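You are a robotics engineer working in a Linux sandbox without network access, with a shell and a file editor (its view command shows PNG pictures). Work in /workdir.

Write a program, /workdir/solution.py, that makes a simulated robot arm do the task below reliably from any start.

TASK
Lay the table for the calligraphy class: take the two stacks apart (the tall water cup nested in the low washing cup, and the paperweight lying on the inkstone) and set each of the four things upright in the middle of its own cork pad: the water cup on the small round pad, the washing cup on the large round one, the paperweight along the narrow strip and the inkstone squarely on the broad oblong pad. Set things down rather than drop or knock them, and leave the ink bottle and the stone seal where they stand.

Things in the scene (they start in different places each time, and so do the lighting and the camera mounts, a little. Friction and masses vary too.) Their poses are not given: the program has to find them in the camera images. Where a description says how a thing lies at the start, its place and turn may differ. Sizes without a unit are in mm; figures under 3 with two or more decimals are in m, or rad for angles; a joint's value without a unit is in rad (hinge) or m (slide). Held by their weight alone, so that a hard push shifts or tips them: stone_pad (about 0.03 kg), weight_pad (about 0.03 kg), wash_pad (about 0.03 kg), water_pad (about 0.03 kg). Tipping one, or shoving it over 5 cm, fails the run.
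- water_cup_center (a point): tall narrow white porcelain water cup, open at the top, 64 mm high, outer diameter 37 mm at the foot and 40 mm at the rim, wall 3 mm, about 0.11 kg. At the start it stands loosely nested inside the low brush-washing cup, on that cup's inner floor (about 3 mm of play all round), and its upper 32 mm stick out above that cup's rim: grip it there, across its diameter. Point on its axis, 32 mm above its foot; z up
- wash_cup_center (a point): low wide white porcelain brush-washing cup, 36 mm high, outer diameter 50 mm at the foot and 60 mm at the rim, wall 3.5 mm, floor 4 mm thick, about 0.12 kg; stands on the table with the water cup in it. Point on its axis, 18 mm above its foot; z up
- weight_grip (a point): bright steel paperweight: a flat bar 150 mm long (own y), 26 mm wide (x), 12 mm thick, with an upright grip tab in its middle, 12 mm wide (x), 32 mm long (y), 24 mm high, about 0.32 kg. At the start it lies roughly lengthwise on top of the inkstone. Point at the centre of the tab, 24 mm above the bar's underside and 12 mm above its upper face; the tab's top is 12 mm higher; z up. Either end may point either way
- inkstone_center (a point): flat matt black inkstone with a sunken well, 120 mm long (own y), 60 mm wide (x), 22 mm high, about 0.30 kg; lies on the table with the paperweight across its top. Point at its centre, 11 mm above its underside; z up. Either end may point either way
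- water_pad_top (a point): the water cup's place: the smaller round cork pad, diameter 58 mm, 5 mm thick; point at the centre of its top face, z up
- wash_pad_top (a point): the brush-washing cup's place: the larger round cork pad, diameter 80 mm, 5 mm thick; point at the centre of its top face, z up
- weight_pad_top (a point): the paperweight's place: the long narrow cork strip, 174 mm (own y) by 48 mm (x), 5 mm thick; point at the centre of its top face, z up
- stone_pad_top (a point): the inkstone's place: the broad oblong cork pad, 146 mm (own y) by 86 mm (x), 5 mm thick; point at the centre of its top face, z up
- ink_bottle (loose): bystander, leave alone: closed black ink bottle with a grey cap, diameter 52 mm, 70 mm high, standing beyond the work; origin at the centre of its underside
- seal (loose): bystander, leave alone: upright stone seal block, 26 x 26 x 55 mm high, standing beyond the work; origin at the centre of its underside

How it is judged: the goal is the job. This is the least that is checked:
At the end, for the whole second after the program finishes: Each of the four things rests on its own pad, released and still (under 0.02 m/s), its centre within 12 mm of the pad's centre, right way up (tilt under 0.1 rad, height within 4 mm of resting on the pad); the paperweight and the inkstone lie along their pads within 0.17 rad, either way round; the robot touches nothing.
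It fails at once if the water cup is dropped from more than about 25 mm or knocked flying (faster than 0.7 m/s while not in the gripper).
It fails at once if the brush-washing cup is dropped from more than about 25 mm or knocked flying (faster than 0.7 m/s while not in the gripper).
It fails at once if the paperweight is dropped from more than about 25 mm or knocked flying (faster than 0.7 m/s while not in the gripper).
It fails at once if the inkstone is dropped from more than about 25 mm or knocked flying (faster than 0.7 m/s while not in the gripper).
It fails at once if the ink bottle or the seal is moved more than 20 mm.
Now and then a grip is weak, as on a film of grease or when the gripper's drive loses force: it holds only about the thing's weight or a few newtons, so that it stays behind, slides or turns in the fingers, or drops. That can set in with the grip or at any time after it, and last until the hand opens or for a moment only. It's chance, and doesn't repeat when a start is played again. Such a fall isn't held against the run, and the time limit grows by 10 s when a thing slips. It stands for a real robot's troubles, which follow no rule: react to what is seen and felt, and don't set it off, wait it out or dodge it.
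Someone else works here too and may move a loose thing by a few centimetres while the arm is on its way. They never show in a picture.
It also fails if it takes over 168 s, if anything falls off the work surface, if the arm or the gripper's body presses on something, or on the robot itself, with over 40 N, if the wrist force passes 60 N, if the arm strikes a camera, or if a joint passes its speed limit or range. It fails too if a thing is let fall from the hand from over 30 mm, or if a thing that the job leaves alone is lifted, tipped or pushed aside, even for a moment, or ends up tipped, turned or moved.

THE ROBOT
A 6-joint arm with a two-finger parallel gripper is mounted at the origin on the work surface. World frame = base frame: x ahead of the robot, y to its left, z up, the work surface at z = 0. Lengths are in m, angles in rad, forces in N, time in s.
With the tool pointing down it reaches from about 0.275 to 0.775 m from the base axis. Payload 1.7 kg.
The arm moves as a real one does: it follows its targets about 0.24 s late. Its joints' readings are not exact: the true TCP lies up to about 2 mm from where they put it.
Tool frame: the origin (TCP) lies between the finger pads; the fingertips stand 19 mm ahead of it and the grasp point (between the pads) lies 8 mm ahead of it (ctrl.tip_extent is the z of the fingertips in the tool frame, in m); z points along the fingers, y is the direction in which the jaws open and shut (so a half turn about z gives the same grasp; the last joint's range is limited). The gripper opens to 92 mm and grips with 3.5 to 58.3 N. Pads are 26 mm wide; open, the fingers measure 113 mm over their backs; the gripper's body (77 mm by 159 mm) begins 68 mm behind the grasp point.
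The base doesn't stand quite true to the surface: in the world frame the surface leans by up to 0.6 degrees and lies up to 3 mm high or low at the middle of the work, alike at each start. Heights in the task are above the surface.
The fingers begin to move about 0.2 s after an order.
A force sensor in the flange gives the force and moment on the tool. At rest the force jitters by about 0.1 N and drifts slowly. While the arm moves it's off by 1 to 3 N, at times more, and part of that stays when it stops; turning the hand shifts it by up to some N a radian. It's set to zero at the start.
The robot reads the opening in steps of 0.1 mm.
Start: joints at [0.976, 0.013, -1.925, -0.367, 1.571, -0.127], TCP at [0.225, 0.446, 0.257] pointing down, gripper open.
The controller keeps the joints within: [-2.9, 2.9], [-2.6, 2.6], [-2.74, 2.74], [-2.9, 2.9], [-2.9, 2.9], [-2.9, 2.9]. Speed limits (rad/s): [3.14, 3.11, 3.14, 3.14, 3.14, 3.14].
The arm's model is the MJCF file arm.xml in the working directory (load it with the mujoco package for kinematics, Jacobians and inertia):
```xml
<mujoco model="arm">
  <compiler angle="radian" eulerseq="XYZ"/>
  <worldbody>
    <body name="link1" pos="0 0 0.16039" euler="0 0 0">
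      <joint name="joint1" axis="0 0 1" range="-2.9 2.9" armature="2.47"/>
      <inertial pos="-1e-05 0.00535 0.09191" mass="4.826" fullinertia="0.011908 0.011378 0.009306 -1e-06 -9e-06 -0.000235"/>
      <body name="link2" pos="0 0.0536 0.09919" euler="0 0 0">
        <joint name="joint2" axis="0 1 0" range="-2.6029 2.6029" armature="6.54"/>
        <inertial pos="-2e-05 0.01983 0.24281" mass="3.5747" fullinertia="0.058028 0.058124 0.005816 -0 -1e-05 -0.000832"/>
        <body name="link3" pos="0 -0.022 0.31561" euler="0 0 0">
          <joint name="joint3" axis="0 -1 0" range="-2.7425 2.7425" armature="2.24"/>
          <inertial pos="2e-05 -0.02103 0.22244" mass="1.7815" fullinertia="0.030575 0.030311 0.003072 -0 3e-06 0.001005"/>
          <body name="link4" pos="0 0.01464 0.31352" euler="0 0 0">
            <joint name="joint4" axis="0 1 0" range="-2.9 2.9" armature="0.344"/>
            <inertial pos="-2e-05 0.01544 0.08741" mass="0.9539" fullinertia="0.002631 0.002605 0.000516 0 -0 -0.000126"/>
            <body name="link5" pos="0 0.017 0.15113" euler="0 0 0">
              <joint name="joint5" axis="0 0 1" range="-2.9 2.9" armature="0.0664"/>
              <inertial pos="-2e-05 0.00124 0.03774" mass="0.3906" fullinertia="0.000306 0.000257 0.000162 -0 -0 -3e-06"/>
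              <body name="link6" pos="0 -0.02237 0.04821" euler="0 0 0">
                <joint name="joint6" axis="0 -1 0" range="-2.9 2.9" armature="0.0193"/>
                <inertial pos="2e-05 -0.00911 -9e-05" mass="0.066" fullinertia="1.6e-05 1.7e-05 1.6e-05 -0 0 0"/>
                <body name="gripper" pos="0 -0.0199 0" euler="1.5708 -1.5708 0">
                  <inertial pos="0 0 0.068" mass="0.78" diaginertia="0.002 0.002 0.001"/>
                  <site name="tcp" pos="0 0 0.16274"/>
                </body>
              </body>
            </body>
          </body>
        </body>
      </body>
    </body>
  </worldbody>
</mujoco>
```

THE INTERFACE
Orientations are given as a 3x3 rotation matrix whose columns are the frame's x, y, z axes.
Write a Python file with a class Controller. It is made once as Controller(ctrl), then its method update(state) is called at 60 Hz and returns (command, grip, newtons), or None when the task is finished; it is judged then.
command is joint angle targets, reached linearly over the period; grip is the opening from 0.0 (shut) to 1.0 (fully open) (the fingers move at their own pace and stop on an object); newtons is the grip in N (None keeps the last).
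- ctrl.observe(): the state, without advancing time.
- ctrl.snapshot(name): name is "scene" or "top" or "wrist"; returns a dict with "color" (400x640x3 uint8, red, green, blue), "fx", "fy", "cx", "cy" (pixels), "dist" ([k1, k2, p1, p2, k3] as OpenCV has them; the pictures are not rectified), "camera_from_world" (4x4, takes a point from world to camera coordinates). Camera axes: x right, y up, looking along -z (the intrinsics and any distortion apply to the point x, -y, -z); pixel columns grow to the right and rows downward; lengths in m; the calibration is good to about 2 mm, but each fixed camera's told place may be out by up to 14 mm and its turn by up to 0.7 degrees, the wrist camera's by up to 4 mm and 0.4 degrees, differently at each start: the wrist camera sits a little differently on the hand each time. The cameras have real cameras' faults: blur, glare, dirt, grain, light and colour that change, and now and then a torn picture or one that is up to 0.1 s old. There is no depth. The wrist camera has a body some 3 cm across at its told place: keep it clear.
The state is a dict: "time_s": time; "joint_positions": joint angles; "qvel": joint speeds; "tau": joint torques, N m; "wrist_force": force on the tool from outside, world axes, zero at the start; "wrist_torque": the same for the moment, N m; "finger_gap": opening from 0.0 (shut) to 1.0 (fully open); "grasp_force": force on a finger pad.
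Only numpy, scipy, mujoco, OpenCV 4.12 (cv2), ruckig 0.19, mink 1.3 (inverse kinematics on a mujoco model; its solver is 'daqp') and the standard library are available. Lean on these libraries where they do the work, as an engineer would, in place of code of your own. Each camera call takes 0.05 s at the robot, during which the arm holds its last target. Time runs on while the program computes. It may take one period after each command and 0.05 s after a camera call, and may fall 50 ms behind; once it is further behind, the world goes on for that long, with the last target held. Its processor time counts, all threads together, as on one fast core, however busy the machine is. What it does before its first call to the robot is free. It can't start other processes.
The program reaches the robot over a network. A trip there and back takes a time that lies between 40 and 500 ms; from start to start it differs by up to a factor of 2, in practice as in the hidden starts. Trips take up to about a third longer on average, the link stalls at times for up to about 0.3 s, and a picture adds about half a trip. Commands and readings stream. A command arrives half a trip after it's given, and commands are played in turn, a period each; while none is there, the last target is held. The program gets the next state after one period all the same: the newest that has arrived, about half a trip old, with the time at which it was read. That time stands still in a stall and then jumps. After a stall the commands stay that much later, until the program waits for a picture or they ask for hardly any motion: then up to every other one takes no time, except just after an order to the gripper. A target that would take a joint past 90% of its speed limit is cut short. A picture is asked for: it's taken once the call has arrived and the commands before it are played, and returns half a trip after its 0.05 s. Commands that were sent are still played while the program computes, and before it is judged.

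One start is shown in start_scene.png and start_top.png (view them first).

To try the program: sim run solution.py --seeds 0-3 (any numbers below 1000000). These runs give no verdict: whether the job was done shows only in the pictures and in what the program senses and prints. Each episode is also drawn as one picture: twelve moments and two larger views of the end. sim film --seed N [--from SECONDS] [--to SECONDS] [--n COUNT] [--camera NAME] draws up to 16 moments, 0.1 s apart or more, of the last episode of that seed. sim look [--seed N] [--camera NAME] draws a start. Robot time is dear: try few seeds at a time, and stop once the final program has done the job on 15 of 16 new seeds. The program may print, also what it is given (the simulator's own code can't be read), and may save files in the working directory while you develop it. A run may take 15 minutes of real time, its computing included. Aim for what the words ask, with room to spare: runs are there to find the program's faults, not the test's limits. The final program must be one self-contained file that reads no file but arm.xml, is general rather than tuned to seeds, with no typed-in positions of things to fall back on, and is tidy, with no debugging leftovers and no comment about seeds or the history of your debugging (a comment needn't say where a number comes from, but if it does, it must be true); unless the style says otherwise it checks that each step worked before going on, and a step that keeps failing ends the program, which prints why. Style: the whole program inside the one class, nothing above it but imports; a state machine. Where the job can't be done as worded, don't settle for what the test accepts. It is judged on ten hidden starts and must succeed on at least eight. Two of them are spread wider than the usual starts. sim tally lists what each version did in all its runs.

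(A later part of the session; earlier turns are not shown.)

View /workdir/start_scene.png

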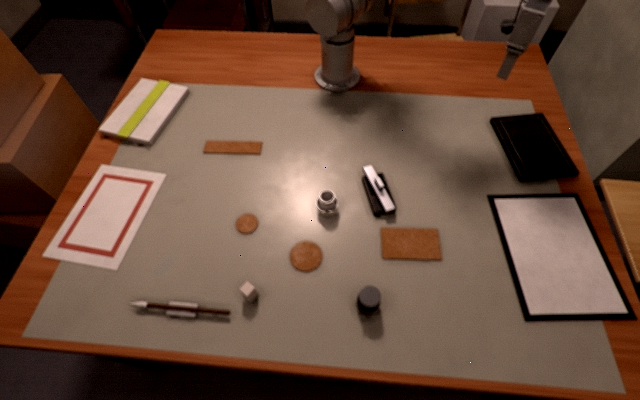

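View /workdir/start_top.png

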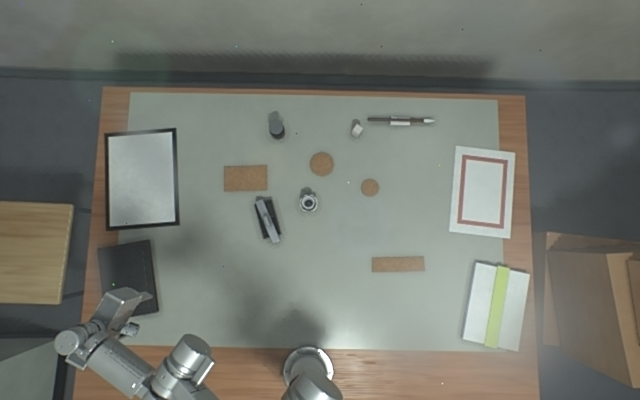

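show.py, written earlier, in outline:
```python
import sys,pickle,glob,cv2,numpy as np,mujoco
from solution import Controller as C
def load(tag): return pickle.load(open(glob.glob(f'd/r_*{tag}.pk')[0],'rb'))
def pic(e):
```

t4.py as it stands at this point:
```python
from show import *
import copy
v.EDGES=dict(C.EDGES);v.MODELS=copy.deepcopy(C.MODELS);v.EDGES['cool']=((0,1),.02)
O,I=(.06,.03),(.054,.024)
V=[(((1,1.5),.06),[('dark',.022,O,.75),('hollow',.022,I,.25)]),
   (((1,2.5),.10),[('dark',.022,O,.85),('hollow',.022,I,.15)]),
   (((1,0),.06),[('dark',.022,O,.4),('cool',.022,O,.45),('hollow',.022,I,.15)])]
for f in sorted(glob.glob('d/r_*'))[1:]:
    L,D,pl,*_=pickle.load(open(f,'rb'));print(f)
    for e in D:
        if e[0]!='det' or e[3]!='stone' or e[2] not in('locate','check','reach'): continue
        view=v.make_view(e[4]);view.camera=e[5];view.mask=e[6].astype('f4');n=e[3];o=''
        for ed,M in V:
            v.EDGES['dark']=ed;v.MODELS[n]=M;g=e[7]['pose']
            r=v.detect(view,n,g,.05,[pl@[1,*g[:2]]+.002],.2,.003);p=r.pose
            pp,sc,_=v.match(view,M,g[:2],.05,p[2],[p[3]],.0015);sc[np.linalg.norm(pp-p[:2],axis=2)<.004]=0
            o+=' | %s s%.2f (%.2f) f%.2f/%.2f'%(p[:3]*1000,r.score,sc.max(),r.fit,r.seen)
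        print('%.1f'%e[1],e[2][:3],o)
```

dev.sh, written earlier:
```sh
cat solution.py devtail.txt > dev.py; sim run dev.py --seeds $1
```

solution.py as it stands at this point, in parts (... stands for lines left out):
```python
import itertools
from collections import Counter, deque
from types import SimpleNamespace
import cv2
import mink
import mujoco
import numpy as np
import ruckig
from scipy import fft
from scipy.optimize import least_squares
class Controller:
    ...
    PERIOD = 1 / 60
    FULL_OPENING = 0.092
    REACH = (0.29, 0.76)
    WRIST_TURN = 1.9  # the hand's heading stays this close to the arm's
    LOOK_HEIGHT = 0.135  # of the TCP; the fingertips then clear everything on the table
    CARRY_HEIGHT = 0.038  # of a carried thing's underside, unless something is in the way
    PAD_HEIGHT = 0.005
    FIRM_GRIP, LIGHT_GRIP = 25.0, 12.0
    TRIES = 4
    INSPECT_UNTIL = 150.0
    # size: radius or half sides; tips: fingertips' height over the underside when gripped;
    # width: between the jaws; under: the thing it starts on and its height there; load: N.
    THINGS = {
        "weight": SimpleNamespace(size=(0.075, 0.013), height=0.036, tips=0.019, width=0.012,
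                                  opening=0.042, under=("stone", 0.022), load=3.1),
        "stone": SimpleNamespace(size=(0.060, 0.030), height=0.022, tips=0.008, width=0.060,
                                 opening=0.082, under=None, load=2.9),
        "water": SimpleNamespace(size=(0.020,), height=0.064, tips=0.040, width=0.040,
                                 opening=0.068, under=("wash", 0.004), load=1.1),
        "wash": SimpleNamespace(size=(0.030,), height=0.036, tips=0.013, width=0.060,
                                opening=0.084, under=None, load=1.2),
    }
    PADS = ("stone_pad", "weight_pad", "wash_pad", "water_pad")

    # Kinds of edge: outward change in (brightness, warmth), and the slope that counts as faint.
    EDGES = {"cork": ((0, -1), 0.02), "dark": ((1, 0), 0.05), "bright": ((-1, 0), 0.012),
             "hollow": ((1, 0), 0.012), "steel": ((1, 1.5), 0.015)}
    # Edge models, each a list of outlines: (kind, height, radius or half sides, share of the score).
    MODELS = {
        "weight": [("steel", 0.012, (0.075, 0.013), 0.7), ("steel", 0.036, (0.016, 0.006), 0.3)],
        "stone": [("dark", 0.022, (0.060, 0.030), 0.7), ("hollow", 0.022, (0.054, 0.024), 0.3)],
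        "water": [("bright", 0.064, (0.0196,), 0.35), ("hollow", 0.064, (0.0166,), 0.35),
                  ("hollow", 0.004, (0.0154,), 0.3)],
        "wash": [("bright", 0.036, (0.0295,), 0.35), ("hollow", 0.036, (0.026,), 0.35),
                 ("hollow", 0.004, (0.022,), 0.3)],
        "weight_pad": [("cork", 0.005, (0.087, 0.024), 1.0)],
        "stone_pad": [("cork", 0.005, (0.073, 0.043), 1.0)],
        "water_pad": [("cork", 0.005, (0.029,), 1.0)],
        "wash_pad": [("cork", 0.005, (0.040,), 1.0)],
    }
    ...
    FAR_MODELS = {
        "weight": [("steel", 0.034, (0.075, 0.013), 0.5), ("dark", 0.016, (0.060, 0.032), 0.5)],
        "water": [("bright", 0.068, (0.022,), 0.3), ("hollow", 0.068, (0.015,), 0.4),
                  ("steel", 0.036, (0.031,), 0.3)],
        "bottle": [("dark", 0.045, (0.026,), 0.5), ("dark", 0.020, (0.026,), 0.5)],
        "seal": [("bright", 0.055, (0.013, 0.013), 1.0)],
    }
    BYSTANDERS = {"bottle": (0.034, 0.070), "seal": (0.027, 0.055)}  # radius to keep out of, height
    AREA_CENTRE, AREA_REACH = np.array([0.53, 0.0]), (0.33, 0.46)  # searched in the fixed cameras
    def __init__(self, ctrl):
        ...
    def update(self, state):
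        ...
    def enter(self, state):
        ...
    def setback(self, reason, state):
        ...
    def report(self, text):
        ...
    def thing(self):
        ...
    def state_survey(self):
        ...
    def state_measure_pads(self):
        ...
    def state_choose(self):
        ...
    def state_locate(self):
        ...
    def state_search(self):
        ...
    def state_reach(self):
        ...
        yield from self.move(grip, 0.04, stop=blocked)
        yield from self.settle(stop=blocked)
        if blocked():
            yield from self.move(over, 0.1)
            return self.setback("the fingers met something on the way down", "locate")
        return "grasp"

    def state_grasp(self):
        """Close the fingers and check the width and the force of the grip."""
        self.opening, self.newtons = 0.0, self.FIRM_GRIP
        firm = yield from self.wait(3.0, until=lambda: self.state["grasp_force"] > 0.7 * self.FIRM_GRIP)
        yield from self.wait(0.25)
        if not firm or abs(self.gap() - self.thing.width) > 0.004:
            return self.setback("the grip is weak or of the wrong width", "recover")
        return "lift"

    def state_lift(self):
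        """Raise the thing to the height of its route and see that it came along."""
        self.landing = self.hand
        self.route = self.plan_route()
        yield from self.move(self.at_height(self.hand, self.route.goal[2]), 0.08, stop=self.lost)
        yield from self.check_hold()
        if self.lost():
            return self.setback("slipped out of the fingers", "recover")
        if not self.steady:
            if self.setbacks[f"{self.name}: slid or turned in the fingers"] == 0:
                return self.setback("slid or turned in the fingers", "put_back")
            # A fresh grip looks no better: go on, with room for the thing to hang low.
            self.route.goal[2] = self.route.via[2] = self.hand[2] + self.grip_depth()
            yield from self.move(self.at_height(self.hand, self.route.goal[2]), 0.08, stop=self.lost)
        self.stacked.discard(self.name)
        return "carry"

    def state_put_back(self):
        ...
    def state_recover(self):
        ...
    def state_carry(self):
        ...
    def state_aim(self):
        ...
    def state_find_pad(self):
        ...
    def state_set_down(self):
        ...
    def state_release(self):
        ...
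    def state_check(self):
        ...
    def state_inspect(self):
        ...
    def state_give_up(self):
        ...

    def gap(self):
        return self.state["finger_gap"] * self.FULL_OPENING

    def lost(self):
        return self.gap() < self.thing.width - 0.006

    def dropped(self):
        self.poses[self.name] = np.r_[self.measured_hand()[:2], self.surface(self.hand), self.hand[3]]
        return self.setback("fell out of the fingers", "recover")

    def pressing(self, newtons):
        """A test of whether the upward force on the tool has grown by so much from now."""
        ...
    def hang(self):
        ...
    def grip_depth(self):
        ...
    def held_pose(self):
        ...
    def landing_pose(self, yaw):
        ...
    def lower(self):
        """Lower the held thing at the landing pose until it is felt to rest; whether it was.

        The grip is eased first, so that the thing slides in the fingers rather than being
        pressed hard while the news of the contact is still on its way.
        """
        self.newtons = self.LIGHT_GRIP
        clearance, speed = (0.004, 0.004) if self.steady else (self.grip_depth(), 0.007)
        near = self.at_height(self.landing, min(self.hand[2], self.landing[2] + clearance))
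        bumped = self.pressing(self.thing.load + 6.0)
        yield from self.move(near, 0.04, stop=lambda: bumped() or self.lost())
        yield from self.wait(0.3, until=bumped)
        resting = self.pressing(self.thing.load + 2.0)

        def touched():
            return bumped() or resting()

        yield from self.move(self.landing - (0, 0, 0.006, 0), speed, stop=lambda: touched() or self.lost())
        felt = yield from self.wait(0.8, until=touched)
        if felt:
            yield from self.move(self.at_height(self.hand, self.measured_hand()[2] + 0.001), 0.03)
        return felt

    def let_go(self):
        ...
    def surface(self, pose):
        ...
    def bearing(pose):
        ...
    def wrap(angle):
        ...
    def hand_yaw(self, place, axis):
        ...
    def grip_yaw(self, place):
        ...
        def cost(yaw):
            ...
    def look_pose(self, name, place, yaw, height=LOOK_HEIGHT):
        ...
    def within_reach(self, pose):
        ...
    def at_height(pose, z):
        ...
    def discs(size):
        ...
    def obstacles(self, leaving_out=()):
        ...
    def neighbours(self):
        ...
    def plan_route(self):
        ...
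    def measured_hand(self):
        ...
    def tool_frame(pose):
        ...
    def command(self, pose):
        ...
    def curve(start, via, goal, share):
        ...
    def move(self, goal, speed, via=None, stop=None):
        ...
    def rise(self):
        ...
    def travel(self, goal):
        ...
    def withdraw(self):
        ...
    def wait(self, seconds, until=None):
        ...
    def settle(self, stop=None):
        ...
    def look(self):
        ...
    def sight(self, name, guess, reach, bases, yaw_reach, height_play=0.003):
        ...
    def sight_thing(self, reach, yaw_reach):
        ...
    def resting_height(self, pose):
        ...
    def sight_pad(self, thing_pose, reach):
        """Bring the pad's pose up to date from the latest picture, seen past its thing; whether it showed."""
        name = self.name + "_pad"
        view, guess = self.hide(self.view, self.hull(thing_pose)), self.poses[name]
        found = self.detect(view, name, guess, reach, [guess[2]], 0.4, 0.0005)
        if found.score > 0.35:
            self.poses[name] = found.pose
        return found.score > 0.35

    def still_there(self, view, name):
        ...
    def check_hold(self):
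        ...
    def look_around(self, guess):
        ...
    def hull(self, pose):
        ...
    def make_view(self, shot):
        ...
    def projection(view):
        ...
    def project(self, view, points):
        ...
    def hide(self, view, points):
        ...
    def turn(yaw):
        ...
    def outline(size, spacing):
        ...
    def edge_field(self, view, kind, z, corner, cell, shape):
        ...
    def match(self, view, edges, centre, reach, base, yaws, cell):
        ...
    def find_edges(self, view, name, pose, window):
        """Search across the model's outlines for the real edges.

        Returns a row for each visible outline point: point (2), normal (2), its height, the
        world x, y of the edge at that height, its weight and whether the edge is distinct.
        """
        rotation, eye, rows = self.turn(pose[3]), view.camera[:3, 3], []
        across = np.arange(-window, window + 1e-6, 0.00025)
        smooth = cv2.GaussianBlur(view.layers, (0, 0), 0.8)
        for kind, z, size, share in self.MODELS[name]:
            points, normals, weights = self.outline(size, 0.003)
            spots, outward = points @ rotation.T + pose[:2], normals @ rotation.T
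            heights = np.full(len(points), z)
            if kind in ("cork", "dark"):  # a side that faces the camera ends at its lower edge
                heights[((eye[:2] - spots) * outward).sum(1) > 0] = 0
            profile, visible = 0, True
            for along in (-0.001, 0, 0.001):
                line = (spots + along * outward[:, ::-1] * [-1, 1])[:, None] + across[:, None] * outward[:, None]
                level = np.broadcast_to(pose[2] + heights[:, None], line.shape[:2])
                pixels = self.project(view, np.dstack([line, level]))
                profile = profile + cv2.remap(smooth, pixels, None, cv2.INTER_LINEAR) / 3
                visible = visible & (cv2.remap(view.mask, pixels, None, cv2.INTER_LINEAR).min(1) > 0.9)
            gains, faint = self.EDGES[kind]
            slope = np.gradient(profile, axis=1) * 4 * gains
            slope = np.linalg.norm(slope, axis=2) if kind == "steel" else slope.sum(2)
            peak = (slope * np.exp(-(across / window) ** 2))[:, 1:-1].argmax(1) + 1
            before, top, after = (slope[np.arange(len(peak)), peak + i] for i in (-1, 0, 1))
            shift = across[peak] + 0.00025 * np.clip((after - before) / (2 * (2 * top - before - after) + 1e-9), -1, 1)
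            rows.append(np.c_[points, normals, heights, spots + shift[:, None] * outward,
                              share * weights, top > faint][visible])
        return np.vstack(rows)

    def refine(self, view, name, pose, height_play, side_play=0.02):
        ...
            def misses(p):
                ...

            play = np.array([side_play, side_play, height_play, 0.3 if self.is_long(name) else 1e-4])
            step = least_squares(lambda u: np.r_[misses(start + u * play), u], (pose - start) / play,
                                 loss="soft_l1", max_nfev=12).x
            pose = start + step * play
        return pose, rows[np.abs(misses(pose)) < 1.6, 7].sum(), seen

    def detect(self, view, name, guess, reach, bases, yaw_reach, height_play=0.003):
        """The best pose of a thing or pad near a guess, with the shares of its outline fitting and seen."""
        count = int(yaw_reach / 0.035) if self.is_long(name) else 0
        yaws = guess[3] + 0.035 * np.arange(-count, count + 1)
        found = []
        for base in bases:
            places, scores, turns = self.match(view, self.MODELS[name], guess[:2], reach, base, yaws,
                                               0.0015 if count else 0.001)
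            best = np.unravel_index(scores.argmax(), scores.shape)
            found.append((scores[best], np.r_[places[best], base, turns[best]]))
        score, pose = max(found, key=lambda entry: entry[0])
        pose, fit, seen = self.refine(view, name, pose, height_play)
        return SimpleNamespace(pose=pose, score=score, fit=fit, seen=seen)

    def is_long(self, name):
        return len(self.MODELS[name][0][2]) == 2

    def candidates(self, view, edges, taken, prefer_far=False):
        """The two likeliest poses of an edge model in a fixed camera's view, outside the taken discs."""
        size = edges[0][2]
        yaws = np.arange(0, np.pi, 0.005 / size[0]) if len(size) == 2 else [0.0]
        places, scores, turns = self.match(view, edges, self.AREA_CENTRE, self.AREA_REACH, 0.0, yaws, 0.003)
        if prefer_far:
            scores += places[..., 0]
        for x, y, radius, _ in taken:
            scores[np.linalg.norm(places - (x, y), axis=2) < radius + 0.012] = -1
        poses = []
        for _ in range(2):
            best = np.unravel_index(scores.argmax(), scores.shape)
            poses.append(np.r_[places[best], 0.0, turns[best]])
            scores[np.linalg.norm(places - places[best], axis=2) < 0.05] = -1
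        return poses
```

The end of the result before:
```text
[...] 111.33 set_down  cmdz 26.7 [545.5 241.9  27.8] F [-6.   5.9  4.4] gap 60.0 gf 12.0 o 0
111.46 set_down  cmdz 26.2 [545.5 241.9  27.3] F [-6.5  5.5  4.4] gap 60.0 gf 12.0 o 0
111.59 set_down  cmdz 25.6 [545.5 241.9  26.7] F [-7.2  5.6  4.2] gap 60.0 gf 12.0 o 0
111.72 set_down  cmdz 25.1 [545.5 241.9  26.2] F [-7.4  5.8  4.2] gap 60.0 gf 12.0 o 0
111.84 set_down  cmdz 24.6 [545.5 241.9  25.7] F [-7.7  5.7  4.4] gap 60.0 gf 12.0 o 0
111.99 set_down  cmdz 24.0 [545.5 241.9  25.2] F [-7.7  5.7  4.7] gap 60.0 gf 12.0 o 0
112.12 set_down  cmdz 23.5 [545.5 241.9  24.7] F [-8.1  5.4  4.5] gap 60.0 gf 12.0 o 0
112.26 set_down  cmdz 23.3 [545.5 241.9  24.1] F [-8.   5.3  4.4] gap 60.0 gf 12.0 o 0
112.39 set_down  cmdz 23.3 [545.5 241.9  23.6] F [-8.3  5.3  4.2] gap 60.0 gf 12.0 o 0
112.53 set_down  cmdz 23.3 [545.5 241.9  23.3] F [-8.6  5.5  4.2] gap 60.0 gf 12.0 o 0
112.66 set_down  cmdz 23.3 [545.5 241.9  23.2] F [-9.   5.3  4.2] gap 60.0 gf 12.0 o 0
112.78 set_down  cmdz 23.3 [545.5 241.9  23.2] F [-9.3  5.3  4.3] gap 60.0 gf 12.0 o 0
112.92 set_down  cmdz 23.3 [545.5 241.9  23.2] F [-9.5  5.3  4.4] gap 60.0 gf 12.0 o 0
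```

```bash
cd /workdir; python - <<'E'
exec(open('ed.py').read())
fn('detect','''
    def detect(self, view, name, guess, reach, bases, yaw_reach, height_play=0.003):
        """The best pose of a thing or pad near a guess, with the shares of its outline fitting and seen."""
        count = int(yaw_reach / 0.035) if self.is_long(name) else 0
        yaws = guess[3] + 0.035 * np.arange(-count, count + 1)
        cell = 0.0015 if count else 0.001
        rough = []
        for base in bases:
            rough += self.peaks(*self.match(view, self.MODELS[name], guess[:2], reach, base, yaws, cell),
                                base, 3, 0.004)
        rough.sort(key=lambda peak: -peak[0])
        found = []
        for score, pose in rough[:4]:
            if not found or score > 0.8 * rough[0][0]:  # close rivals are told apart by how exactly they fit
                pose, fit, seen = self.refine(view, name, pose, height_play)
                found.append(SimpleNamespace(pose=pose, score=score, fit=fit, seen=seen))
        return max(found, key=lambda entry: entry.score + entry.fit)

    @staticmethod
    def peaks(places, scores, yaws, base, count, apart):
        """The highest scores that lie some way apart, each with its pose."""
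        found = []
        for _ in range(count):
            best = np.unravel_index(scores.argmax(), scores.shape)
            found.append((scores[best], np.r_[places[best], base, yaws[best]]))
            scores = np.where(np.linalg.norm(places - places[best], axis=2) < apart, -1, scores)
        return found
''')
a=s.index("        poses = []\n        for _ in range(2):");s=s[:a]+"        return [pose for _, pose in self.peaks(places, scores, turns, 0.0, 2, 0.05)]\n"
rep('"dark": ((1, 0), 0.05)','"dark": ((1, 0), 0.04), "slate": ((0.8, 1), 0.05)')
rep('[("dark", 0.022, (0.060, 0.030), 0.7), ("hollow", 0.022, (0.054, 0.024), 0.3)]','[("slate", 0.022, (0.060, 0.030), 0.7), ("hollow", 0.022, (0.054, 0.024), 0.3)]')
rep('if kind in ("cork", "dark"):','if kind in ("cork", "slate"):')
save()
E
cat > t4.py <<'E'
from show import *
import copy
v.EDGES=dict(C.EDGES);v.MODELS=copy.deepcopy(C.MODELS)
O,I=(.06,.03),(.054,.024)
V=[(((.8,1),.05),[('slate',.022,O,.7),('hollow',.022,I,.3)]),
   (((.8,1),.08),[('slate',.022,O,.7),('steel',.022,I,.3)]),
   (((.8,1),.12),[('slate',.022,O,.8),('hollow',.022,I,.2)])]
for f in sorted(glob.glob('d/r_*'))[1:]:
    L,D,pl,*_=pickle.load(open(f,'rb'));print(f)
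    for e in D:
        if e[0]!='det' or e[3]!='stone' or e[2] not in('locate','check'): continue
        view=v.make_view(e[4]);view.camera=e[5];view.mask=e[6].astype('f4');n=e[3];o=''
        for ed,M in V:
            v.EDGES['slate']=ed;v.MODELS[n]=M;g=e[7]['pose'];b=pl@[1,*g[:2]]+.002
            r=v.detect(view,n,g,.05,[b],.2,.003);p=r.pose
            riv=0
            for sc,q in v.peaks(*v.match(view,M,g[:2],.05,b,[p[3]],.0015),b,5,.004):
                q,fit,_=v.refine(view,n,q,.003)
                if np.linalg.norm(q[:2]-p[:2])>.003: riv=max(riv,sc+fit)
            o+=' | %s s%.2f f%.2f m%.2f'%(p[:3]*1000,r.score,r.fit,r.score+r.fit-riv)
        print('%.1f'%e[1],e[2][:3],o)
E
python t4.py
cat > ct.py <<'E'
from show import *
m=mujoco.MjModel.from_xml_path('arm.xml');d=mujoco.MjData(m)
def fk(q):
    d.qpos[:]=q;mujoco.mj_kinematics(m,d);return d.site_xpos[0].copy()
import itertools
for f in sorted(glob.glob('d/r_*'))[-int(sys.argv[1]):]:
    L,D,pl,*_=pickle.load(open(f,'rb'));o=f[-8:-3]
    for (st,n),g in itertools.groupby(L,lambda l:(l[2],l[3])):
        g=list(g)
        if st!='set_down': continue
        F=np.array([l[0]['wrist_force'][2] for l in g]);F-=F[:5].mean();k=np.argmax(F>v.THINGS[n].load+1.5);p=fk(g[k][0]['joint_positions'])
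        o+=' | %s dz%.1f F%.0f gap%.1f %.1fs'%(n,(p[2]-pl@[1,*p[:2]]-.024-v.THINGS[n].tips)*1000,F.max(),g[0][0]['finger_gap']*92,len(g)/60)
    print(o)
E
python ct.py 3
```

```text
d/r_1799217310725.pk
d/r_1799217311338.pk
72.9 loc  | [ 557.9 -236.8   -3. ] s0.91 f0.92 m0.39 | [ 558.  -236.8   -2.8] s0.75 f0.85 m0.23 | [ 557.9 -236.5   -3.7] s0.66 f0.73 m0.31
85.3 loc  | [ 559.2 -237.4   -3.1] s0.89 f0.93 m0.39 | [ 559.3 -237.5   -2.7] s0.75 f0.84 m0.23 | [ 559.2 -237.    -4. ] s0.65 f0.64 m0.32
98.3 loc  | [ 560.7 -238.1   -3.2] s0.90 f0.94 m0.39 | [ 560.8 -238.2   -2.5] s0.76 f0.87 m0.26 | [ 560.8 -237.9   -3.7] s0.65 f0.71 m0.28
112.2 loc  | [ 562.1 -239.1   -2.9] s0.91 f0.94 m0.40 | [ 562.3 -239.2   -2.6] s0.77 f0.86 m0.26 | [ 562.2 -238.9   -3.3] s0.66 f0.74 m0.32
d/r_1799217335360.pk
105.4 loc  | [ 426.2 -353.5   -1.3] s0.95 f0.97 m0.31 | [ 426.3 -353.5   -0.9] s0.87 f1.00 m0.23 | [ 426.1 -353.4   -1.6] s0.77 f0.93 m0.26
118.2 loc  | [ 426.5 -355.    -1.3] s0.99 f1.00 m0.37 | [ 426.5 -355.    -0.9] s0.88 f1.00 m0.23 | [ 426.5 -355.    -1.4] s0.79 f0.98 m0.35
131.8 loc  | [ 426.7 -356.4   -1.4] s0.97 f1.00 m0.38 | [ 426.8 -356.5   -1.1] s0.86 f0.99 m0.22 | [ 426.7 -356.4   -1.4] s0.77 f1.00 m0.36
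145.6 loc  | [ 427.1 -357.9   -1.3] s0.96 f1.00 m0.36 | [ 427.2 -358.    -0.9] s0.86 f1.00 m0.21 | [ 427.1 -357.9   -1.3] s0.77 f0.99 m0.34
d/r_1799217722360.pk
48.3 loc  | [ 426.2 -353.5   -1.3] s0.94 f0.99 m0.32 | [ 426.2 -353.5   -1. ] s0.86 f0.99 m0.22 | [ 426.  -353.3   -1.7] s0.77 f0.91 m0.24
64.6 che  | [365.8 269.1   5. ] s0.89 f0.96 m0.34 | [365.9 269.2   5.2] s0.84 f0.91 m0.05 | [365.8 269.1   4.8] s0.73 f0.75 m0.28
82.1 che  | [365.9 269.1   5.1] s0.92 f0.96 m0.41 | [371.6 267.7   5.7] s0.82 f0.96 m0.01 | [365.8 269.1   4.8] s0.75 f0.78 m0.36
d/r_1799217750458.pk
52.4 loc  | [ 557.8 -236.8   -2.9] s0.90 f0.93 m0.38 | [ 558.  -236.8   -2.8] s0.75 f0.83 m0.24 | [ 557.9 -236.5   -3.7] s0.66 f0.71 m0.33
65.2 che  | [435.9   2.5   3. ] s0.95 f1.00 m0.39 | [435.9   2.3   3.5] s0.91 f1.00 m0.31 | [435.9   2.5   3. ] s0.78 f0.98 m0.41
66.3 loc  | [436.1   3.4   3.1] s0.94 f0.87 m0.28 | [436.1   3.3   3.5] s0.85 f0.80 m0.03 | [436.1   3.2   2.6] s0.75 f0.71 m0.10
78.3 loc  | [437.3   3.    3.1] s0.91 f0.86 m0.25 | [437.4   3.6   2.6] s0.71 f0.96 m0.04 | [437.3   3.    2.7] s0.73 f0.70 m0.07
92.5 che  | [443.1  25.    2.9] s0.85 f0.86 m0.19 | [443.2  25.6   2.2] s0.68 f0.98 m0.11 | [443.1  25.    2.9] s0.68 f0.83 m0.29
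93.7 loc  | [443.   24.5   3.7] s0.93 f1.00 m0.34 | [443.   24.3   3.9] s0.87 f1.00 m0.23 | [443.   24.5   3.6] s0.77 f0.90 m0.25
105.9 che  | [437.5   2.2   3.1] s1.00 f1.00 m0.47 | [437.4   2.    3.5] s0.92 f1.00 m0.30 | [437.5   2.2   3. ] s0.83 f0.98 m0.39
106.8 loc  | [437.5   2.3   3. ] s1.03 f1.00 m0.48 | [437.5   2.2   3.6] s0.95 f1.00 m0.30 | [437.5   2.4   2.9] s0.86 f0.98 m0.40
110.7 loc  | [437.5   2.2   3. ] s1.04 f1.00 m0.50 | [437.5   2.1   3.3] s0.95 f1.00 m0.34 | [437.5   2.2   3. ] s0.86 f1.00 m0.44
122.5 che  | [436.   -3.3   3.1] s1.03 f1.00 m0.58 | [435.9  -3.4   3.7] s0.95 f1.00 m0.32 | [435.9  -3.3   3. ] s0.86 f0.97 m0.39
d/r_1799217758409.pk
70.2 loc  | [383.1 303.5   1.6] s0.82 f0.95 m0.22 | [383.1 303.6   1. ] s0.75 f0.90 m0.11 | [382.9 303.6   1.2] s0.63 f0.80 m0.08
83.6 che  | [547.9 242.1   4.1] s1.02 f0.96 m0.48 | [548.  241.9   4.6] s0.97 f0.91 m0.14 | [547.9 242.    4.3] s0.91 f0.87 m0.40
84.6 loc  | [547.7 242.5   3.2] s1.01 f0.92 m0.44 | [547.9 242.1   4. ] s0.99 f0.96 m0.29 | [547.8 242.4   3.4] s0.89 f0.91 m0.41
88.8 loc  | [547.9 242.    4. ] s1.03 f0.95 m0.50 | [548.  241.8   4.8] s1.00 f0.97 m0.34 | [547.9 242.    4. ] s0.90 f0.95 m0.48
101.0 che  | [549.  235.8   4.3] s1.03 f0.94 m0.41 | [549.1 235.7   4.7] s1.00 f0.97 m0.38 | [549.  235.8   4.3] s0.91 f0.96 m0.44
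101.9 loc  | [549.  235.7   4.5] s1.02 f0.96 m0.46 | [549.1 235.4   4.8] s0.98 f0.97 m0.32 | [549.  235.7   4.5] s0.90 f0.96 m0.44
115.8 che  | [545.5 241.9   4.1] s1.03 f0.90 m0.44 | [545.5 242.1   3.8] s0.96 f0.95 m0.22 | [545.5 241.8   4.3] s0.90 f0.87 m0.39
22360 | weight dz0.4 F11 gap11.8 3.0s | water dz-0.0 F10 gap38.7 3.1s | stone dz0.6 F19 gap59.9 3.5s | wash dz0.3 F12 gap58.0 3.0s
50458 | weight dz1.6 F11 gap11.8 2.7s | water dz-2.2 F12 gap39.5 3.7s | stone dz1.7 F16 gap59.9 2.4s | stone dz3.5 F25 gap59.9 3.0s | stone dz0.1 F16 gap59.9 2.7s | stone dz0.2 F16 gap59.9 2.6s
58409 | water dz0.8 F12 gap38.5 2.9s | wash dz0.4 F9 gap58.6 3.0s | weight dz-0.2 F11 gap11.8 3.1s | stone dz0.1 F12 gap59.9 2.9s | stone dz0.1 F12 gap59.9 2.7s | stone dz6.5 F8 gap59.9 4.3s
```

```bash
cd /workdir; python - <<'E'
exec(open('ed.py').read())
rep("tips=0.040, width=0.040","tips=0.040, width=0.039");rep("tips=0.013, width=0.060","tips=0.013, width=0.059")
rep("            self.poses[name] = found.pose\n        return found.score","            self.poses[name] = self.at_height(found.pose, self.surface(found.pose))\n        return found.score")
fn('state_grasp','''
    def state_grasp(self):
        """Close the fingers and check the width and the force of the grip."""
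        self.opening, self.newtons = 0.0, self.FIRM_GRIP
        yield from self.wait(2.5, until=lambda: not self.weak())
        yield from self.wait(0.25)
        if abs(self.gap() - self.thing.width) > 0.004:
            return self.setback("the grip is of the wrong width", "recover")
        if self.weak():
            return self.setback("the grip is weak", "recover")
        return "lift"
''')
rep('''        yield from self.move(self.at_height(self.hand, self.route.goal[2]), 0.08, stop=self.lost)
        yield from self.check_hold()
        if self.lost():
            return self.setback("slipped out of the fingers", "recover")
''','''        yield from self.move(self.at_height(self.hand, self.route.goal[2]), 0.08, stop=self.weak)
        yield from self.check_hold()
        if self.lost():
            return self.setback("slipped out of the fingers", "recover")
        if self.weak() or self.hand[2] < self.route.goal[2] - 0.001:
            return self.setback("the grip weakened", "put_back")
''')
rep('''    def dropped(self):''','''    def weak(self):
        return self.state["grasp_force"] < 0.6 * self.newtons

    def dropped(self):''')
rep('''        bumped = self.pressing(self.thing.load + 6.0)
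        yield from self.move(near''','''        bumped = self.pressing(self.thing.load + 4.0)
        yield from self.move(near''')
save()
E
sh dev.sh 3-8; python ct.py 6
```

```text
seed 3: ran (106.28 s, 1.77 s of it while the program computed)
  peaks (forces smoothed over 0.04 s; joint_speed as a share of its limit): {'wrist_N': 13.5, 'joint_speed': 0.57}; upsets: ['water_pad was moved 25 mm at 4.6 s']
  printed:
    [ 17.7 s] water: not under the hand any more
    [ 25.4 s] water: slid or turned in the fingers
    [ 48.4 s] water: 0.7 mm and 0.000 rad off the middle of its pad
    [ 64.0 s] wash: 0.6 mm and 0.000 rad off the middle of its pad
    [ 79.8 s] weight: 1.2 mm and 0.001 rad off the middle of its pad
    [ 97.3 s] stone: 2.1 mm and 0.000 rad off the middle of its pad
    [ 99.8 s] wash: 0.8 mm and 0.000 rad off the middle of its pad
    [101.6 s] water: 0.8 mm and 0.000 rad off the middle of its pad
    [104.6 s] weight: 1.0 mm and 0.001 rad off the middle of its pad
    [104.7 s] The table is laid.
    log 1799218030882 plane [ 0.0003 -0.005   0.0039] shift [-0.0008 -0.0008]
seed 4: ran (91.25 s, 1.65 s of it while the program computed)
  peaks (forces smoothed over 0.04 s; joint_speed as a share of its limit): {'wrist_N': 21.66, 'joint_speed': 0.52}
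  printed:
    [ 28.0 s] weight: 1.2 mm and 0.006 rad off the middle of its pad
    [ 46.3 s] water: 0.9 mm and 0.000 rad off the middle of its pad
    [ 62.3 s] stone: 1.7 mm and 0.002 rad off the middle of its pad
    [ 82.0 s] wash: 2.4 mm and 0.000 rad off the middle of its pad
    [ 84.3 s] stone: 1.9 mm and 0.002 rad off the middle of its pad
    [ 85.8 s] water: 0.9 mm and 0.000 rad off the middle of its pad
    [ 89.7 s] weight: 1.2 mm and 0.004 rad off the middle of its pad
    [ 89.8 s] The table is laid.
    log 1799218006628 plane [-0.0056 -0.0026  0.0005] shift [-0.0013 -0.0007]
seed 5: ran (89.36 s, 1.54 s of it while the program computed)
  peaks (forces smoothed over 0.04 s; joint_speed as a share of its limit): {'wrist_N': 16.14, 'joint_speed': 0.51}
  printed:
    [ 33.0 s] water: 0.8 mm and 0.000 rad off the middle of its pad
    [ 49.0 s] wash: 1.8 mm and 0.000 rad off the middle of its pad
    [ 63.0 s] weight: 2.1 mm and 0.001 rad off the middle of its pad
    [ 82.1 s] stone: 1.6 mm and 0.002 rad off the middle of its pad
    [ 83.8 s] water: 0.8 mm and 0.000 rad off the middle of its pad
    [ 85.7 s] wash: 1.8 mm and 0.000 rad off the middle of its pad
    [ 87.8 s] weight: 2.0 mm and 0.001 rad off the middle of its pad
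    [ 87.9 s] The table is laid.
    log 1799218008944 plane [-0.0026 -0.0024  0.0023] shift [-0.0038  0.0007]
seed 6: ran (127.5 s, 2.22 s of it while the program computed)
  peaks (forces smoothed over 0.04 s; joint_speed as a share of its limit): {'wrist_N': 16.24, 'joint_speed': 0.45}
  printed:
    [ 22.1 s] water: slid or turned in the fingers
    [ 46.2 s] water: 0.3 mm and 0.000 rad off the middle of its pad
    [ 61.4 s] weight: 1.1 mm and 0.003 rad off the middle of its pad
    [ 69.6 s] stone: slipped out of the fingers
    [ 86.7 s] stone: 0.9 mm and 0.003 rad off the middle of its pad
    [ 94.7 s] wash: slid or turned in the fingers
    [119.1 s] wash: 1.6 mm and 0.000 rad off the middle of its pad
    [120.6 s] water: 0.3 mm and 0.000 rad off the middle of its pad
    [122.6 s] weight: 1.4 mm and 0.002 rad off the middle of its pad
    [126.0 s] stone: 1.1 mm and 0.004 rad off the middle of its pad
    [126.0 s] The table is laid.
    log 1799218059084 plane [-0.0019  0.0019  0.0023] shift [-0.0001  0.0005]
seed 7: ran (85.76 s, 1.62 s of it while the program computed)
  peaks (forces smoothed over 0.04 s; joint_speed as a share of its limit): {'wrist_N': 13.23, 'joint_speed': 0.51}
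  printed:
    [ 29.1 s] water: 0.1 mm and 0.000 rad off the middle of its pad
    [ 44.6 s] weight: 1.4 mm and 0.005 rad off the middle of its pad
    [ 61.0 s] wash: 1.3 mm and 0.000 rad off the middle of its pad
    [ 76.9 s] stone: 1.0 mm and 0.001 rad off the middle of its pad
    [ 80.0 s] weight: 1.1 mm and 0.005 rad off the middle of its pad
    [ 82.3 s] water: 0.3 mm and 0.000 rad off the middle of its pad
    [ 84.3 s] wash: 1.4 mm and 0.000 rad off the middle of its pad
    [ 84.3 s] The table is laid.
    log 1799218105372 plane [-0.0044  0.0035  0.0058] shift [-0.0002 -0.0014]
seed 8: ran (86.01 s, 1.06 s of it while the program computed)
  peaks (forces smoothed over 0.04 s; joint_speed as a share of its limit): {'wrist_N': 13.37, 'joint_speed': 0.46}; upsets: ['water_pad was moved 16 mm at 10.0 s']
  printed:
    [ 28.7 s] weight: 1.1 mm and 0.001 rad off the middle of its pad
    [ 44.1 s] stone: 1.7 mm and 0.002 rad off the middle of its pad
    [ 60.0 s] water: 0.6 mm and 0.000 rad off the middle of its pad
    [ 77.5 s] wash: 1.8 mm and 0.000 rad off the middle of its pad
    [ 79.4 s] weight: 1.1 mm and 0.002 rad off the middle of its pad
    [ 81.6 s] water: 0.7 mm and 0.000 rad off the middle of its pad
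    [ 84.5 s] stone: 1.7 mm and 0.002 rad off the middle of its pad
    [ 84.6 s] The table is laid.
    log 1799218107231 plane [ 0.0003 -0.0037  0.0055] shift [-0.     -0.0013]
seed 3 drawn, picture: /workdir/pics/film_17_3.png
seed 4 drawn, picture: /workdir/pics/film_17_4.png
seed 5 drawn, picture: /workdir/pics/film_17_5.png
seed 6 drawn, picture: /workdir/pics/film_17_6.png
seed 7 drawn, picture: /workdir/pics/film_17_7.png
seed 8 drawn, picture: /workdir/pics/film_17_8.png
6 run
06628 | weight dz6.1 F13 gap11.8 1.3s | water dz-2.0 F12 gap39.4 3.5s | stone dz0.1 F13 gap59.9 2.9s | wash dz-1.1 F23 gap57.5 5.2s
08944 | water dz2.4 F16 gap38.6 4.7s | wash dz0.7 F11 gap58.8 2.9s | weight dz7.1 F13 gap11.8 1.3s | stone dz1.2 F11 gap59.9 2.8s
30882 | water dz0.5 F10 gap39.0 3.0s | wash dz-3.6 F3 gap57.5 4.1s | weight dz-0.0 F12 gap11.8 2.9s | stone dz-0.5 F15 gap59.9 3.0s
59084 | water dz0.9 F9 gap38.5 2.9s | weight dz1.0 F12 gap11.8 2.5s | stone dz0.2 F15 gap59.9 2.8s | wash dz0.2 F9 gap59.2 3.2s
05372 | water dz0.9 F13 gap38.5 2.8s | weight dz6.1 F14 gap11.8 1.3s | wash dz-0.0 F10 gap59.2 3.1s | stone dz0.2 F12 gap59.9 2.9s
07231 | weight dz0.0 F11 gap11.8 3.0s | stone dz0.4 F14 gap59.9 2.9s | water dz0.0 F12 gap39.1 3.1s | wash dz-0.3 F10 gap59.1 3.1s
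```

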